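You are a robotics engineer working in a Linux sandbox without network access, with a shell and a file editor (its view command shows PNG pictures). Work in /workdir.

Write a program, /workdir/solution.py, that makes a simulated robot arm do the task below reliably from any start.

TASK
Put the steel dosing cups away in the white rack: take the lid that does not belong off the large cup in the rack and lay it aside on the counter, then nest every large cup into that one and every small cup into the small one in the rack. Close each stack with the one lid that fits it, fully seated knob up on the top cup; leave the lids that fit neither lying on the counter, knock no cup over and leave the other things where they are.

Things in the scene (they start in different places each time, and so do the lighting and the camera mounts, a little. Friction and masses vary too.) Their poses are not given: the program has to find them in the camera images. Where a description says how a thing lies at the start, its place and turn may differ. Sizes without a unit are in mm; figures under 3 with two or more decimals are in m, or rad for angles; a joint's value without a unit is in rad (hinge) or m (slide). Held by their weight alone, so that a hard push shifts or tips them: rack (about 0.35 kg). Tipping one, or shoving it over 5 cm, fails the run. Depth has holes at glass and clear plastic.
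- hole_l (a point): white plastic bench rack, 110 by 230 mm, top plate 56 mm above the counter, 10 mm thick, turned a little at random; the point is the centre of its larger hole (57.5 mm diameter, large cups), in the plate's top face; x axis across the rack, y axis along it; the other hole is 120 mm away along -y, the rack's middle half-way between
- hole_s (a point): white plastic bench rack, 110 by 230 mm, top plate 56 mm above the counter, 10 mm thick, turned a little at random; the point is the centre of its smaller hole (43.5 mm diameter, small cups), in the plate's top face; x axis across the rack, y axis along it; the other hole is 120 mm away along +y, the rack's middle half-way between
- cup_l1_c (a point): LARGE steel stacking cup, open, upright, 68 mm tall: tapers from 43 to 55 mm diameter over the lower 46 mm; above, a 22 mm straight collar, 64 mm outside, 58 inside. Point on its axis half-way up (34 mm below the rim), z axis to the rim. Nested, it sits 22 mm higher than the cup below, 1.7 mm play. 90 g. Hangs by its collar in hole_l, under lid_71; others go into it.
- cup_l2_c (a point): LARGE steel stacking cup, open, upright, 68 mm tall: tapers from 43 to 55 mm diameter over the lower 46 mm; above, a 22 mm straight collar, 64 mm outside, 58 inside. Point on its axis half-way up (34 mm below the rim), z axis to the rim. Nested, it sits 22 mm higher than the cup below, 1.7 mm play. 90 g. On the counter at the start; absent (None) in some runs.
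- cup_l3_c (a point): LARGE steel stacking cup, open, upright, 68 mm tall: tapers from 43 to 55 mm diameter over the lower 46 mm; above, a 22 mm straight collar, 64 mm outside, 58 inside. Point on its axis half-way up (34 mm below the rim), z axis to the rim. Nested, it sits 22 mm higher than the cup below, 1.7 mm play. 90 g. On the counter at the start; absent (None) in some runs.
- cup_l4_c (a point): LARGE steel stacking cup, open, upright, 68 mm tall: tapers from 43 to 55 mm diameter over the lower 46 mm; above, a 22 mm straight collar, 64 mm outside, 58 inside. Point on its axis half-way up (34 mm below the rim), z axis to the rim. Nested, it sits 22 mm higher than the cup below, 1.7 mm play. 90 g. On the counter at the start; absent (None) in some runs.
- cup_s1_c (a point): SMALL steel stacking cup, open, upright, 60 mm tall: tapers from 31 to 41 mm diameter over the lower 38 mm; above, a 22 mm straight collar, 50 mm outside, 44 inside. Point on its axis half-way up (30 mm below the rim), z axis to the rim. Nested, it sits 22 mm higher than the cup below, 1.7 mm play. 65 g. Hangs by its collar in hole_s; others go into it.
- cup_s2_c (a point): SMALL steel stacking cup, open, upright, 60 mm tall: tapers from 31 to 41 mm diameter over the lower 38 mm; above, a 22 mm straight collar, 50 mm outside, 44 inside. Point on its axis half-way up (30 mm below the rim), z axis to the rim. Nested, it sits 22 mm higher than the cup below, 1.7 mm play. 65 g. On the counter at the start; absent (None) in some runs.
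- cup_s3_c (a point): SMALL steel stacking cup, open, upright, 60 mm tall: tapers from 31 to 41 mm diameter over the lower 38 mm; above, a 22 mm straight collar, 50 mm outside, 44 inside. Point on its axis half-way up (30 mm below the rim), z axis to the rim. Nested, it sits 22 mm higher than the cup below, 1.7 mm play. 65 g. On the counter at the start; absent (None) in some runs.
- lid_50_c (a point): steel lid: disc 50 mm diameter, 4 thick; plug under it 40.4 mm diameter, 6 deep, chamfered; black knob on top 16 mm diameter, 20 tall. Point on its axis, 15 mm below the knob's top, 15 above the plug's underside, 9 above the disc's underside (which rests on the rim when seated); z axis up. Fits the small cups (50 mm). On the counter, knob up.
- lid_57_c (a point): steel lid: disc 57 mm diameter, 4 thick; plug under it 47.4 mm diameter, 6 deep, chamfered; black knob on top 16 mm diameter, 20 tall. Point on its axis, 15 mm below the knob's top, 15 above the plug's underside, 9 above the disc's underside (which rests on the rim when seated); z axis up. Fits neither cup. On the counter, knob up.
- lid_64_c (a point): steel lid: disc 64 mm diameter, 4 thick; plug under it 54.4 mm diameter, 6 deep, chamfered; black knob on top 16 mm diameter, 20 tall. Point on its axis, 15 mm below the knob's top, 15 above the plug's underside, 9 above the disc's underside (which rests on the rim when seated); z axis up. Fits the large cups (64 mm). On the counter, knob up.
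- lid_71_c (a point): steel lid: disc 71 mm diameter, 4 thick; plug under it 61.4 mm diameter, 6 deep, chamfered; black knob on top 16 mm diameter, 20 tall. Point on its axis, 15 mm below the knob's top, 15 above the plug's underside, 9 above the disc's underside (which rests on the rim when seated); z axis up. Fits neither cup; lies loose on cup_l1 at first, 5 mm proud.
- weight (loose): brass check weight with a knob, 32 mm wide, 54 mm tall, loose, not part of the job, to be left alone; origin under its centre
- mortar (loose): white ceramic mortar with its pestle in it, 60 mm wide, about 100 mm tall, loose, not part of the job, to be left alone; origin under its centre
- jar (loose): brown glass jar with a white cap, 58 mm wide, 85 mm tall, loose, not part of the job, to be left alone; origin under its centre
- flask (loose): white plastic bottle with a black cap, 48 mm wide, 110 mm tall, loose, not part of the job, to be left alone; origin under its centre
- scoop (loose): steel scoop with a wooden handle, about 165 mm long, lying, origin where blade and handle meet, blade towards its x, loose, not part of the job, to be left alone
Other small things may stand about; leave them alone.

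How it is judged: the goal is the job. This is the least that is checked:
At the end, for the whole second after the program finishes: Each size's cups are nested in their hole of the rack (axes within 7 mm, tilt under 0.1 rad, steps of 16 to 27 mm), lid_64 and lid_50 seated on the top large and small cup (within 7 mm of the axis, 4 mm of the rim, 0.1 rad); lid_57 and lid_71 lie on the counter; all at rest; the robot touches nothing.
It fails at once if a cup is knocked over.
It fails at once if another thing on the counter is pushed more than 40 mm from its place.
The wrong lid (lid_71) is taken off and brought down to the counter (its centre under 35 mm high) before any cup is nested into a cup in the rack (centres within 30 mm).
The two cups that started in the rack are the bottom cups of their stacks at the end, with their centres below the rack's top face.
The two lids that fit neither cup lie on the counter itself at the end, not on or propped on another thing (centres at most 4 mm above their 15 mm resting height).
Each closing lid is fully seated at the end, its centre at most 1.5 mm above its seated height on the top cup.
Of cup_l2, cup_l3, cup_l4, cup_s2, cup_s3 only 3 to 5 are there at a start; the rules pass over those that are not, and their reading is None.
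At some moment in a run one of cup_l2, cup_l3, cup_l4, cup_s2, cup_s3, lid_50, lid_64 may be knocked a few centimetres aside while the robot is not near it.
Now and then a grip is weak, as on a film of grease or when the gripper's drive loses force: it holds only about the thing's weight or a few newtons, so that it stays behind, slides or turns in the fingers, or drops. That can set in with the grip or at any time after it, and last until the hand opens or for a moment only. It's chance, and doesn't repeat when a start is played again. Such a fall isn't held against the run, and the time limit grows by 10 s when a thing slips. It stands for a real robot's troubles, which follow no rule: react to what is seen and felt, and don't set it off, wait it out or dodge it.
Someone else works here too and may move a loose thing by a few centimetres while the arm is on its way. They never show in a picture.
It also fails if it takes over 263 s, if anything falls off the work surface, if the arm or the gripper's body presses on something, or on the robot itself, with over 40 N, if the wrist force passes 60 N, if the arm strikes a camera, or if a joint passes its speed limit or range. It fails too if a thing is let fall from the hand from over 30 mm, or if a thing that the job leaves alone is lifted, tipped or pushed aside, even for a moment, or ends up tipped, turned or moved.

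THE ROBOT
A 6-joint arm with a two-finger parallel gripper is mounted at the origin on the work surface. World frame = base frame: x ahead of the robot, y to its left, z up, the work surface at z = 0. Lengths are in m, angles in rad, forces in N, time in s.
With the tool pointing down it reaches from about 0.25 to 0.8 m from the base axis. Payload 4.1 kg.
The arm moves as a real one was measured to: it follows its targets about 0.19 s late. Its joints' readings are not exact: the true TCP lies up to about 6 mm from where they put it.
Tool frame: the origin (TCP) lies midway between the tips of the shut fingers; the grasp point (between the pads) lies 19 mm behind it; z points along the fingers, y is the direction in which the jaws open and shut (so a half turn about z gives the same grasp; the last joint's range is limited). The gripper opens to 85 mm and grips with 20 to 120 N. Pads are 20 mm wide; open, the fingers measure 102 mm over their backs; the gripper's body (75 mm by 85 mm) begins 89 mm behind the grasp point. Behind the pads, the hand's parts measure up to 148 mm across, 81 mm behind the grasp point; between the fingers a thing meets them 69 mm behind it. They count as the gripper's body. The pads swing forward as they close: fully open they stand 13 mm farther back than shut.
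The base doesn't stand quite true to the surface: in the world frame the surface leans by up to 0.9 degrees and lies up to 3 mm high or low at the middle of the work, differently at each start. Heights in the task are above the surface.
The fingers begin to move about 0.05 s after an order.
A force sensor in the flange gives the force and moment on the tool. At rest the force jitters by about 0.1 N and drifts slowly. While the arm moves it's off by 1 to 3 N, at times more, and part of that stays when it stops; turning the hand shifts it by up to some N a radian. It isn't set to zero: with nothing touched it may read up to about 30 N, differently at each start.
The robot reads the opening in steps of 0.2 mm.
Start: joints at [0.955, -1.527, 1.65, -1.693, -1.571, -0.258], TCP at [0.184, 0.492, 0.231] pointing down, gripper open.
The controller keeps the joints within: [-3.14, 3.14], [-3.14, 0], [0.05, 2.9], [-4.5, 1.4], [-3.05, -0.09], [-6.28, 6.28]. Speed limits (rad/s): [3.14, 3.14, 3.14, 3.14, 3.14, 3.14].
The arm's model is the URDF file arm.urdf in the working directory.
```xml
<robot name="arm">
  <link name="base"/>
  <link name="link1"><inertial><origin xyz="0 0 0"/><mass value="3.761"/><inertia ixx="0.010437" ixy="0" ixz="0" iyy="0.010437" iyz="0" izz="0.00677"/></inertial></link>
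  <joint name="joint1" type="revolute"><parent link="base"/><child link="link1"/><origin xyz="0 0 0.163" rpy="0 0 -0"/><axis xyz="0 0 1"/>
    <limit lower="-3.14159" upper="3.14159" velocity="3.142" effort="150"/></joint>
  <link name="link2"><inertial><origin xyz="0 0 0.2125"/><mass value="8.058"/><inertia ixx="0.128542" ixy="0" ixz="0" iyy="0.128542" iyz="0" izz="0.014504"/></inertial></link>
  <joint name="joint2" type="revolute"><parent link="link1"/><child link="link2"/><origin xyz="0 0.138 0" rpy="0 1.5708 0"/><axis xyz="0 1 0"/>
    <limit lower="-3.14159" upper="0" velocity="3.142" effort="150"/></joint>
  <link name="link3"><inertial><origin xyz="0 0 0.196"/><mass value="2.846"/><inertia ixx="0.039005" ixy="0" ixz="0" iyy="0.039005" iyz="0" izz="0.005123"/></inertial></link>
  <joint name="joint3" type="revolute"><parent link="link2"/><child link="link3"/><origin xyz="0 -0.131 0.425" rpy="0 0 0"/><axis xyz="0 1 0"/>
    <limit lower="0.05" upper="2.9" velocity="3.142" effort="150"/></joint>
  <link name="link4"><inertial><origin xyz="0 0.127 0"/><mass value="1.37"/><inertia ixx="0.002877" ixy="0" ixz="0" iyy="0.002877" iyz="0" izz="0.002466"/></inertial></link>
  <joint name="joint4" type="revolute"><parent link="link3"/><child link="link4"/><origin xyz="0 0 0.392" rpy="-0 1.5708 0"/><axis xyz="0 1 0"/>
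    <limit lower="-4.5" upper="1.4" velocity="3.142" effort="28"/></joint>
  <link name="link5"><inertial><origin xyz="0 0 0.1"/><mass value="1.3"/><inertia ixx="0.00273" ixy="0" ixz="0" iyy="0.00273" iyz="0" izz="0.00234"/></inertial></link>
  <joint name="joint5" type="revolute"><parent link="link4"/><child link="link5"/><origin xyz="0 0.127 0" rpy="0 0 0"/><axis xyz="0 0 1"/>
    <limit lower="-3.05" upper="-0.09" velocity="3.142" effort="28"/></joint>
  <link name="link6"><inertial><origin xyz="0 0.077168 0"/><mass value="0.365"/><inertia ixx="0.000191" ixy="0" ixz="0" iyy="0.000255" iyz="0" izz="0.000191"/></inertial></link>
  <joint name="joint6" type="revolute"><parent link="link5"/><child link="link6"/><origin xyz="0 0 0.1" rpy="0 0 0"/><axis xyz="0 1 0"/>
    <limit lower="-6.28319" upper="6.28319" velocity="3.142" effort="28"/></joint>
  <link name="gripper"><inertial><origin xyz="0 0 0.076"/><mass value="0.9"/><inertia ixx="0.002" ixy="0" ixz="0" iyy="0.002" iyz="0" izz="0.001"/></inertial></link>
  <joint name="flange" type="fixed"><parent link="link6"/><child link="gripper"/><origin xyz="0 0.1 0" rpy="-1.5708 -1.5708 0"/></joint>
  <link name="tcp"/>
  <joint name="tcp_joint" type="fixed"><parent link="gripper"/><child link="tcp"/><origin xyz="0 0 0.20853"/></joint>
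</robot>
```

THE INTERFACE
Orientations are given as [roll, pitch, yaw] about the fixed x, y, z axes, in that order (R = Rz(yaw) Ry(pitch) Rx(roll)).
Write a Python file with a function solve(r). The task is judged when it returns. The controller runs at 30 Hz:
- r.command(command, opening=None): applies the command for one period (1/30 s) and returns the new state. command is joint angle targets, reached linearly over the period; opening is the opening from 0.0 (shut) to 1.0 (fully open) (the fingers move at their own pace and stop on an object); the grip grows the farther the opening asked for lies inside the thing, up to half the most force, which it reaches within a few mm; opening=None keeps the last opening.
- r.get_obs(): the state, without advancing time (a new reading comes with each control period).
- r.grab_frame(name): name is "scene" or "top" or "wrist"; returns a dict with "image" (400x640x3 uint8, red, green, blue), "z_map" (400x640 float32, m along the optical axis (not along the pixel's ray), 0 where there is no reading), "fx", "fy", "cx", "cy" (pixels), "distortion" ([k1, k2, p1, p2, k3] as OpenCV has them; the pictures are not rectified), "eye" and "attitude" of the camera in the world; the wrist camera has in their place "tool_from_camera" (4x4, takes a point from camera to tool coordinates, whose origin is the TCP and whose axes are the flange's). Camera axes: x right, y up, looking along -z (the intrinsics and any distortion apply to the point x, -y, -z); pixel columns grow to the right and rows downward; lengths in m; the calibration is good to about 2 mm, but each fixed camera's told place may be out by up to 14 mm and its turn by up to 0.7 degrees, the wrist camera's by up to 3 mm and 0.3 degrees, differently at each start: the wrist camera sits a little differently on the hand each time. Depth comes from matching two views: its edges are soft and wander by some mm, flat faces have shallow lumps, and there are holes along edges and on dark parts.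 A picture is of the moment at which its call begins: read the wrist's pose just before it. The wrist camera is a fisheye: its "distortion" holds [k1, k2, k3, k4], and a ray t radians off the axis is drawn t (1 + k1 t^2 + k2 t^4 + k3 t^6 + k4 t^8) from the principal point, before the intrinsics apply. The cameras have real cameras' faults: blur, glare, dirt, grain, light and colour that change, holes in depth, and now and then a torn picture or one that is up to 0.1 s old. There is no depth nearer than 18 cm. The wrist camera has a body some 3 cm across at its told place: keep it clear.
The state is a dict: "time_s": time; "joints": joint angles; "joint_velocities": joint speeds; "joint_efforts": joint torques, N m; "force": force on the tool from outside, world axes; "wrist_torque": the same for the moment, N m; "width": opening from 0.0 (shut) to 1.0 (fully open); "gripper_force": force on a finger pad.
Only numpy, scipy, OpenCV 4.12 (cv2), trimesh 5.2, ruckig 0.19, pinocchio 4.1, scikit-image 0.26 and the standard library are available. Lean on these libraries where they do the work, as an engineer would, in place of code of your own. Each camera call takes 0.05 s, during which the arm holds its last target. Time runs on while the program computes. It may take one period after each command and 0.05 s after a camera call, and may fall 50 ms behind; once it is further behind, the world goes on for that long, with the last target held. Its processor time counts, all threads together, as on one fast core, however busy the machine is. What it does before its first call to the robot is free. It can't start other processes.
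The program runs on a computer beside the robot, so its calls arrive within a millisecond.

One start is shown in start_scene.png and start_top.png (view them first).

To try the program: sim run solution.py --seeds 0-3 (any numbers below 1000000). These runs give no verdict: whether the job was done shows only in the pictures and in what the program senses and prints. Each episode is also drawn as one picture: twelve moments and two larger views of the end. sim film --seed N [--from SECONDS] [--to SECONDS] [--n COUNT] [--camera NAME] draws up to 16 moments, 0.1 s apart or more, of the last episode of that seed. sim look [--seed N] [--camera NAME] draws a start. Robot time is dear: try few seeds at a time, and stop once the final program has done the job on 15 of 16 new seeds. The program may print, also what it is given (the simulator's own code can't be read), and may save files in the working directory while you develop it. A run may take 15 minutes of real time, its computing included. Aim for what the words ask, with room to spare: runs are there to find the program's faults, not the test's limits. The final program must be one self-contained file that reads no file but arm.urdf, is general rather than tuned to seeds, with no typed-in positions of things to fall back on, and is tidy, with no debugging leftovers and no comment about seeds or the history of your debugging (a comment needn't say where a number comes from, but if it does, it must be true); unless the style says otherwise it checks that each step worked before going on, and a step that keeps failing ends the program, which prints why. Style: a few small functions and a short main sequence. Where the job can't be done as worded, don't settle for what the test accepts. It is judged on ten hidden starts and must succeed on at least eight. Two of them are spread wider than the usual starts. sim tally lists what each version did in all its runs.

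```bash
cd /workdir; ls -la; sim --help; nproc; free -g
```

View /workdir/start_scene.png

View /workdir/start_top.png

```text
total 760
drwxr-xr-x  3 agent agent   4096 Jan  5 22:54 .
drwxr-xr-x 23 root  root    4096 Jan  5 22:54 ..
-rw-r--r--  1 agent agent   2854 Jan  1  1970 arm.urdf
drwxr-xr-x  2 agent agent   4096 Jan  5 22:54 pics
-rw-r--r--  1 agent agent 396026 Jan  1  1970 start_scene.png
-rw-r--r--  1 agent agent 362153 Jan  1  1970 start_top.png
usage: sim [-h] {run,look,film,tally} ...

positional arguments:
  {run,look,film,tally}

options:
  -h, --help            show this help message and exit
4
               total        used        free      shared  buff/cache   available
Mem:               7           0           7           0           0           7
Swap:              0           0           0
```

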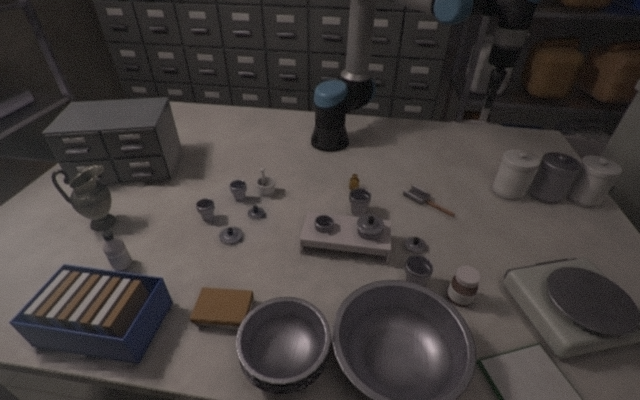

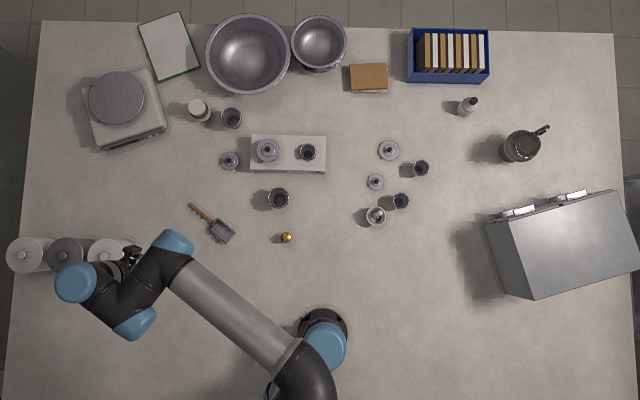

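```bash
cd /workdir; for c in run look film tally; do sim $c --help; done; ls pics; python3 -c "import matplotlib; print(matplotlib.__version__)"; for s in 1 2 3 4; do sim look --seed $s --camera top; done; sim look --seed 1 --camera wrist
```

```text
usage: sim run [-h] [--seeds SEEDS] [--film] program

positional arguments:
  program

options:
  -h, --help     show this help message and exit
  --seeds SEEDS
  --film
usage: sim look [-h] [--seed SEED] [--camera CAMERA]

options:
  -h, --help       show this help message and exit
  --seed SEED
  --camera CAMERA
usage: sim film [-h] [--seed SEED] [--from START] [--to STOP] [--n N]
                [--camera CAMERA]

options:
  -h, --help       show this help message and exit
  --seed SEED
  --from START
  --to STOP
  --n N
  --camera CAMERA
usage: sim tally [-h] [program]

positional arguments:
  program

options:
  -h, --help  show this help message and exit
picture: /workdir/pics/look_1.png
picture: /workdir/pics/look_2.png
picture: /workdir/pics/look_3.png
picture: /workdir/pics/look_4.png
picture: /workdir/pics/look_5.png
Traceback (most recent call last):
  File "<string>", line 1, in <module>
    import matplotlib; print(matplotlib.__version__)
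    ^^^^^^^^^^^^^^^^^
ModuleNotFoundError: No module named 'matplotlib'
```

```bash
cd /workdir; python3 -c "
import cv2,numpy as np
I=[cv2.imread(f'pics/look_{i}.png') for i in range(1,6)]
print([i.shape for i in I])
cv2.imwrite('m.png',np.vstack([np.hstack(I[:2]),np.hstack(I[2:4]),np.hstack([I[4],I[4]*0])]))"
```

View /workdir/m.png

```text
[(400, 640, 3), (400, 640, 3), (400, 640, 3), (400, 640, 3), (400, 640, 3)]
```

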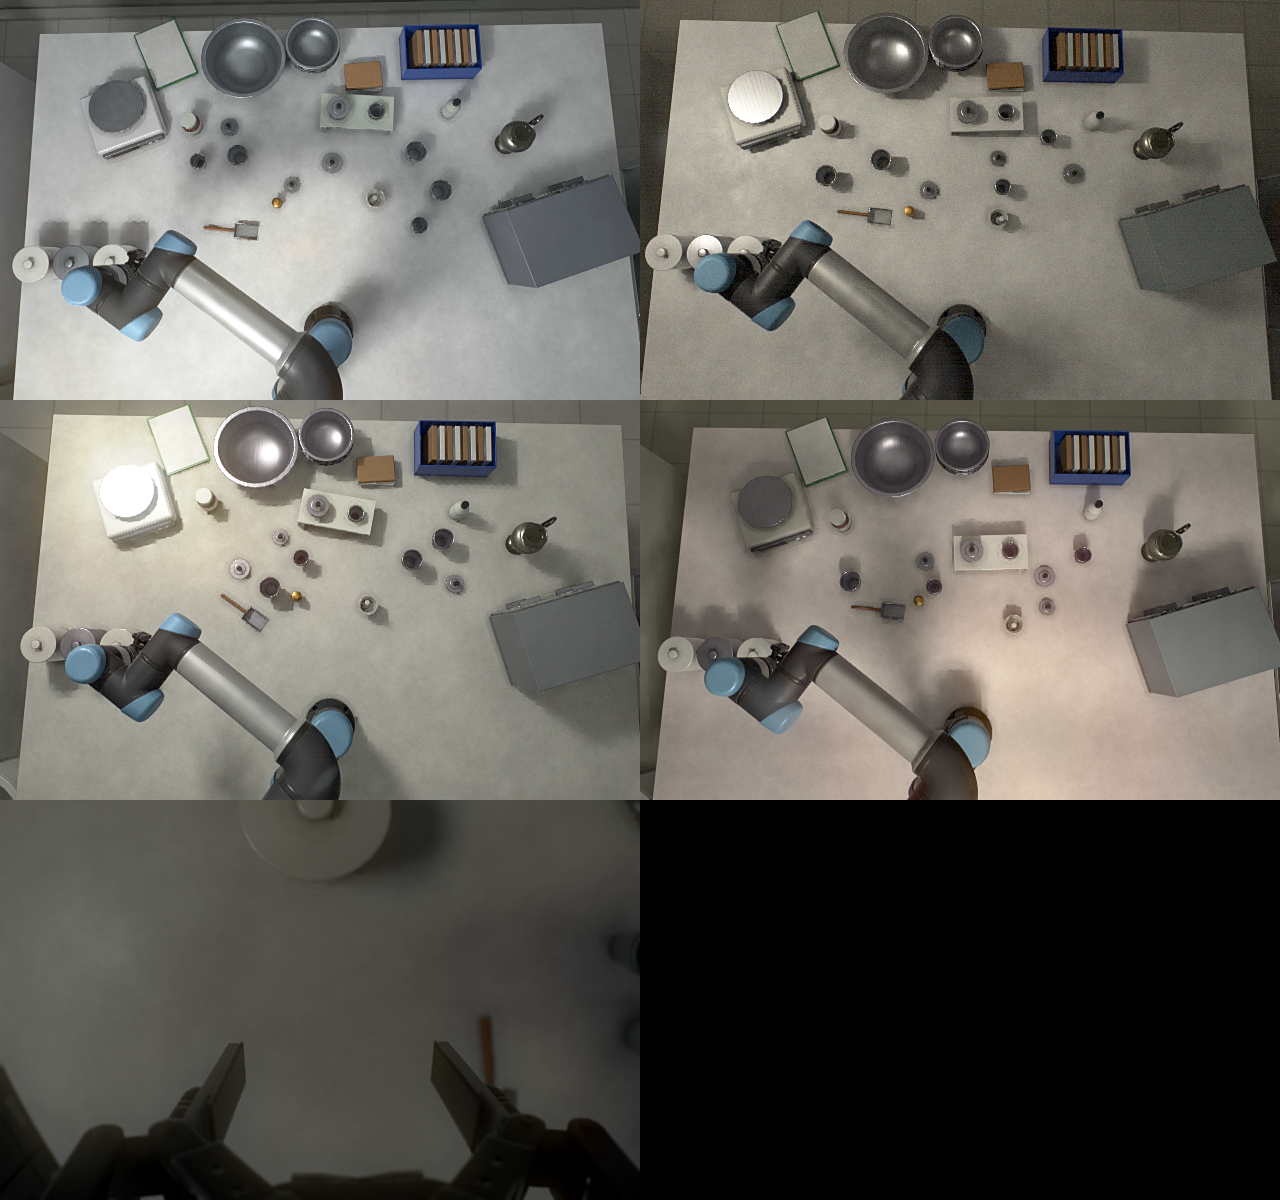

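```bash
cd /workdir; mkdir -p d; cat > survey.py <<'E'
import numpy as np, pinocchio as pin, pickle, time, os
M=pin.buildModelFromUrdf('arm.urdf'); D=M.createData(); F=M.getFrameId('tcp')
def fk(q):
    pin.framesForwardKinematics(M,D,np.array(q,float)); return D.oMf[F].homogeneous.copy()
def down(yaw):
    c,s=np.cos(yaw),np.sin(yaw); return np.array([[c,s,0],[s,-c,0],[0,0,-1.]])
def ik(p,R,q):
    q=np.array(q,float)
    for _ in range(30):
        T=fk(q); e=np.r_[p-T[:3,3],pin.log3(R@T[:3,:3].T)]
        if np.abs(e).max()<1e-6: break
        q=q+np.linalg.solve(pin.computeFrameJacobian(M,D,q,F,pin.LOCAL_WORLD_ALIGNED),e)
    return q
def solve(r):
    o=r.get_obs(); print(o); q=np.array(o['joints']); T=fk(q); print(T)
    st=dict(q=q,p=T[:3,3],yaw=np.arctan2(T[1,0],T[0,0])); fr=[]; log=[]
    def snap(n):
        o=r.get_obs(); f=r.grab_frame(n); f['T']=fk(o['joints']); f['name']=n; f['o']=o; fr.append(f); return f
    def go(p,yaw,t):
        p=np.array(p);n=int(t*30);p0=st['p'];y0=st['yaw']
        for i in range(1,n+16):
            s=min(1,i/n); s=s**3*(10-15*s+6*s*s)
            st['q']=ik(p0+(p-p0)*s,down(y0+(yaw-y0)*s),st['q']); log.append((st['q'],r.command(st['q'])))
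        st['p']=p;st['yaw']=yaw
    for n in ['top']*4+['scene']*4+['wrist']:
        f=snap(n)
    for i in (0,4,8): print({k:v for k,v in fr[i].items() if k not in('image','z_map','o')})
    y0=st['yaw']; print(y0)
    go([.3,.35,.25],y0,1.5)
    for z in (.2,.135):
      for x,ys in ((.40,(.25,.125,0,-.125,-.25)),(.55,(-.25,-.125,0,.125,.25))):
        for y in ys:
            go([x,y,z],np.pi*np.sign(y0),1.0); snap('wrist'); snap('wrist')
    pickle.dump((fr,log),open('d/s%d.pk'%int(abs(fr[0]['eye'][0])*1e6),'wb'))
E
time sim run survey.py --seeds 1-2; ls -lt d
```

```text
seed 1: stopped at 34.45 s: the program stopped with an error, or used up its computing time (34.45 s)
  peaks (forces smoothed over 0.04 s; joint_speed as a share of its limit): {'wrist_N': 0.99, 'joint_speed': 1.0}
  printed:
    Traceback (most recent call last):
      File "/workdir/survey.py", line 34, in solve
        pickle.dump((fr,log),open('d/s%d.pk'%int(abs(fr[0]['eye'][0])*1e6),'wb'))
        ~~~~~~~~~~~^^^^^^^^^^^^^^^^^^^^^^^^^^^^^^^^^^^^^^^^^^^^^^^^^^^^^^^^^^^^^^
    OSError: [Errno 27] File too large
    {'time_s': 0.0, 'joints': array([ 0.9549  , -1.527096,  1.649604, -1.6932  , -1.5708  , -0.258096]), 'joint_velocities': array([-0.00040184,  0.00030585, -0.00135674,  0.0001799 ,  0.00168195,
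            0.00142504]), 'joint_efforts': array([-3.73202770e-01, -2.47670507e+01, -2.29598383e+01, -2.51558332e+00,
           -1.93885569e-02,  5.19121077e-03]), 'force': array([ 1.15004816, -8.67825948, -3.76201486]), 'wrist_torque': array([-0.08396543,  0.0397904 , -0.09876978]), 'gripper_force': 0.0, 'width': 1.0007259953161591}
    [[ 3.50211271e-01  9.36670733e-01 -5.80736775e-05  1.83856512e-01]
     [ 9.36670728e-01 -3.50211276e-01 -9.45622939e-05  4.91737632e-01]
     [-1.08911790e-04 -2.12791327e-05 -9.99999994e-01  2.31148484e-01]
     [ 0.00000000e+00  0.00000000e+00  0.00000000e+00  1.00000000e+00]]
    {'fx': 489.59, 'fy': 489.59, 'cx': 316.41, 'cy': 177.19, 'distortion': array([0., 0., 0., 0., 0.]), 'eye': array([0.24079639, 0.03854599, 1.54827905]), 'attitude': array([ 0.14179395,  0.00897972, -1.59060331]), 'T': array([[ 3.50211271e-01,  9.36670733e-01, -5.80736775e-05,
             1.83856512e-01],
           [ 9.36670728e-01, -3.50211276e-01, -9.45622939e-05,
             4.91737632e-01],
           [-1.08911790e-04, -2.12791327e-05, -9.99999994e-01,
             2.31148484e-01],
           [ 0.00000000e+00,  0.00000000e+00,  0.00000000e+00,
             1.00000000e+00]]), 'name': 'top'}
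    {'fx': 358.1666666666667, 'fy': 358.00000000000006, 'cx': 320.3333333333333, 'cy': 199.83333333333334, 'distortion': array([-0.028 ,  0.0185,  0.    ,  0.    ,  0.    ]), 'eye': array([1.22007748, 0.13096342, 0.68309565]), 'attitude': array([ 0.8949353 , -0.01160073,  1.69372787]), 'T': array([[ 3.50211272e-01,  9.36670734e-01, -4.13463212e-05,
             1.83859062e-01],
           [ 9.36670729e-01, -3.50211274e-01, -9.16995069e-05,
             4.91734826e-01],
           [-1.00372192e-04, -6.61368791e-06, -9.99999995e-01,
             2.31154575e-01],
           [ 0.00000000e+00,  0.00000000e+00,  0.00000000e+00,
             1.00000000e+00]]), 'name': 'scene'}
    {'fx': 419.3, 'fy': 419.0, 'cx': 319.5, 'cy': 199.5, 'distortion': array([-0.012,  0.   ,  0.   ,  0.   ]), 'tool_from_camera': array([[ 1.26727347e-04,  9.71762590e-01,  2.35960701e-01,
             6.97152290e-02],
           [ 9.99999965e-01, -6.83337785e-05, -2.55649068e-04,
            -1.04100797e-02],
           [-2.32306114e-04,  2.35960725e-01, -9.71762565e-01,
            -1.88689939e-01],
           [ 0.00000000e+00,  0.00000000e+00,  0.00000000e+00,
             1.00000000e+00]]), 'T': array([[ 3.50211271e-01,  9.36670733e-01, -5.80736775e-05,
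             1.83856512e-01],
           [ 9.36670728e-01, -3.50211276e-01, -9.45622939e-05,
             4.91737632e-01],
           [-1.08911790e-04, -2.12791327e-05, -9.99999994e-01,
             2.31148484e-01],
           [ 0.00000000e+00,  0.00000000e+00,  0.00000000e+00,
             1.00000000e+00]]), 'name': 'wrist'}
    1.2129996747690048
seed 2: stopped at 34.45 s: the program stopped with an error, or used up its computing time (34.45 s)
  peaks (forces smoothed over 0.04 s; joint_speed as a share of its limit): {'wrist_N': 0.98, 'joint_speed': 1.0}
  printed:
    Traceback (most recent call last):
      File "/workdir/survey.py", line 34, in solve
        pickle.dump((fr,log),open('d/s%d.pk'%int(abs(fr[0]['eye'][0])*1e6),'wb'))
        ~~~~~~~~~~~^^^^^^^^^^^^^^^^^^^^^^^^^^^^^^^^^^^^^^^^^^^^^^^^^^^^^^^^^^^^^^
    OSError: [Errno 27] File too large
    {'time_s': 0.0, 'joints': array([ 0.9549  , -1.527096,  1.649604, -1.6932  , -1.5708  , -0.258096]), 'joint_velocities': array([-0.0004429 , -0.00048733,  0.00172271,  0.00024987,  0.001664  ,
           -0.00172641]), 'joint_efforts': array([ 5.91933188e-02, -2.55005221e+01, -2.28852164e+01, -2.48574502e+00,
           -1.53668275e-02, -3.85896679e-03]), 'force': array([ -0.36405975,  -2.99611611, -12.58669817]), 'wrist_torque': array([ 0.10922954,  0.17147685, -0.04230845]), 'gripper_force': 0.0, 'width': 1.0007259953161591}
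    [[ 3.50211271e-01  9.36670733e-01 -5.80736775e-05  1.83856512e-01]
     [ 9.36670728e-01 -3.50211276e-01 -9.45622939e-05  4.91737632e-01]
     [-1.08911790e-04 -2.12791327e-05 -9.99999994e-01  2.31148484e-01]
     [ 0.00000000e+00  0.00000000e+00  0.00000000e+00  1.00000000e+00]]
    {'fx': 489.59, 'fy': 489.59, 'cx': 316.41, 'cy': 177.19, 'distortion': array([0., 0., 0., 0., 0.]), 'eye': array([0.2359039 , 0.03417453, 1.55884977]), 'attitude': array([ 0.15757564, -0.00924588, -1.55764818]), 'T': array([[ 3.50211271e-01,  9.36670733e-01, -5.80736775e-05,
             1.83856512e-01],
           [ 9.36670728e-01, -3.50211276e-01, -9.45622939e-05,
             4.91737632e-01],
           [-1.08911790e-04, -2.12791327e-05, -9.99999994e-01,
             2.31148484e-01],
           [ 0.00000000e+00,  0.00000000e+00,  0.00000000e+00,
             1.00000000e+00]]), 'name': 'top'}
    {'fx': 358.1666666666667, 'fy': 358.00000000000006, 'cx': 320.3333333333333, 'cy': 199.83333333333334, 'distortion': array([-0.028 ,  0.0185,  0.    ,  0.    ,  0.    ]), 'eye': array([1.22013218, 0.154606  , 0.71940994]), 'attitude': array([8.66946091e-01, 1.65733566e-03, 1.73619202e+00]), 'T': array([[ 3.50211271e-01,  9.36670733e-01, -5.80736775e-05,
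             1.83856512e-01],
           [ 9.36670728e-01, -3.50211276e-01, -9.45622939e-05,
             4.91737632e-01],
           [-1.08911790e-04, -2.12791327e-05, -9.99999994e-01,
             2.31148484e-01],
           [ 0.00000000e+00,  0.00000000e+00,  0.00000000e+00,
             1.00000000e+00]]), 'name': 'scene'}
    {'fx': 419.3, 'fy': 419.0, 'cx': 319.5, 'cy': 199.5, 'distortion': array([-0.012,  0.   ,  0.   ,  0.   ]), 'tool_from_camera': array([[ 1.26727347e-04,  9.71762590e-01,  2.35960701e-01,
             6.97165818e-02],
           [ 9.99999965e-01, -6.83337785e-05, -2.55649068e-04,
            -1.04085688e-02],
           [-2.32306114e-04,  2.35960725e-01, -9.71762565e-01,
            -1.88689265e-01],
           [ 0.00000000e+00,  0.00000000e+00,  0.00000000e+00,
             1.00000000e+00]]), 'T': array([[ 3.50200031e-01,  9.36674935e-01, -5.80736621e-05,
             1.83856512e-01],
           [ 9.36674931e-01, -3.50200035e-01, -9.45622526e-05,
             4.91737632e-01],
           [-1.08911490e-04, -2.12804396e-05, -9.99999994e-01,
             2.31148484e-01],
           [ 0.00000000e+00,  0.00000000e+00,  0.00000000e+00,
             1.00000000e+00]]), 'name': 'wrist'}
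    1.2129996747690048
seed 1 drawn, picture: /workdir/pics/film_2_1.png
seed 2 drawn, picture: /workdir/pics/film_2_2.png
2 run
total 131072
-rw-r--r-- 1 agent agent 67108864 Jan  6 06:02 s240796.pk
-rw-r--r-- 1 agent agent 67108864 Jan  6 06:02 s235903.pk

real	2m16.922s
user	0m0.040s
sys	0m0.008s
```

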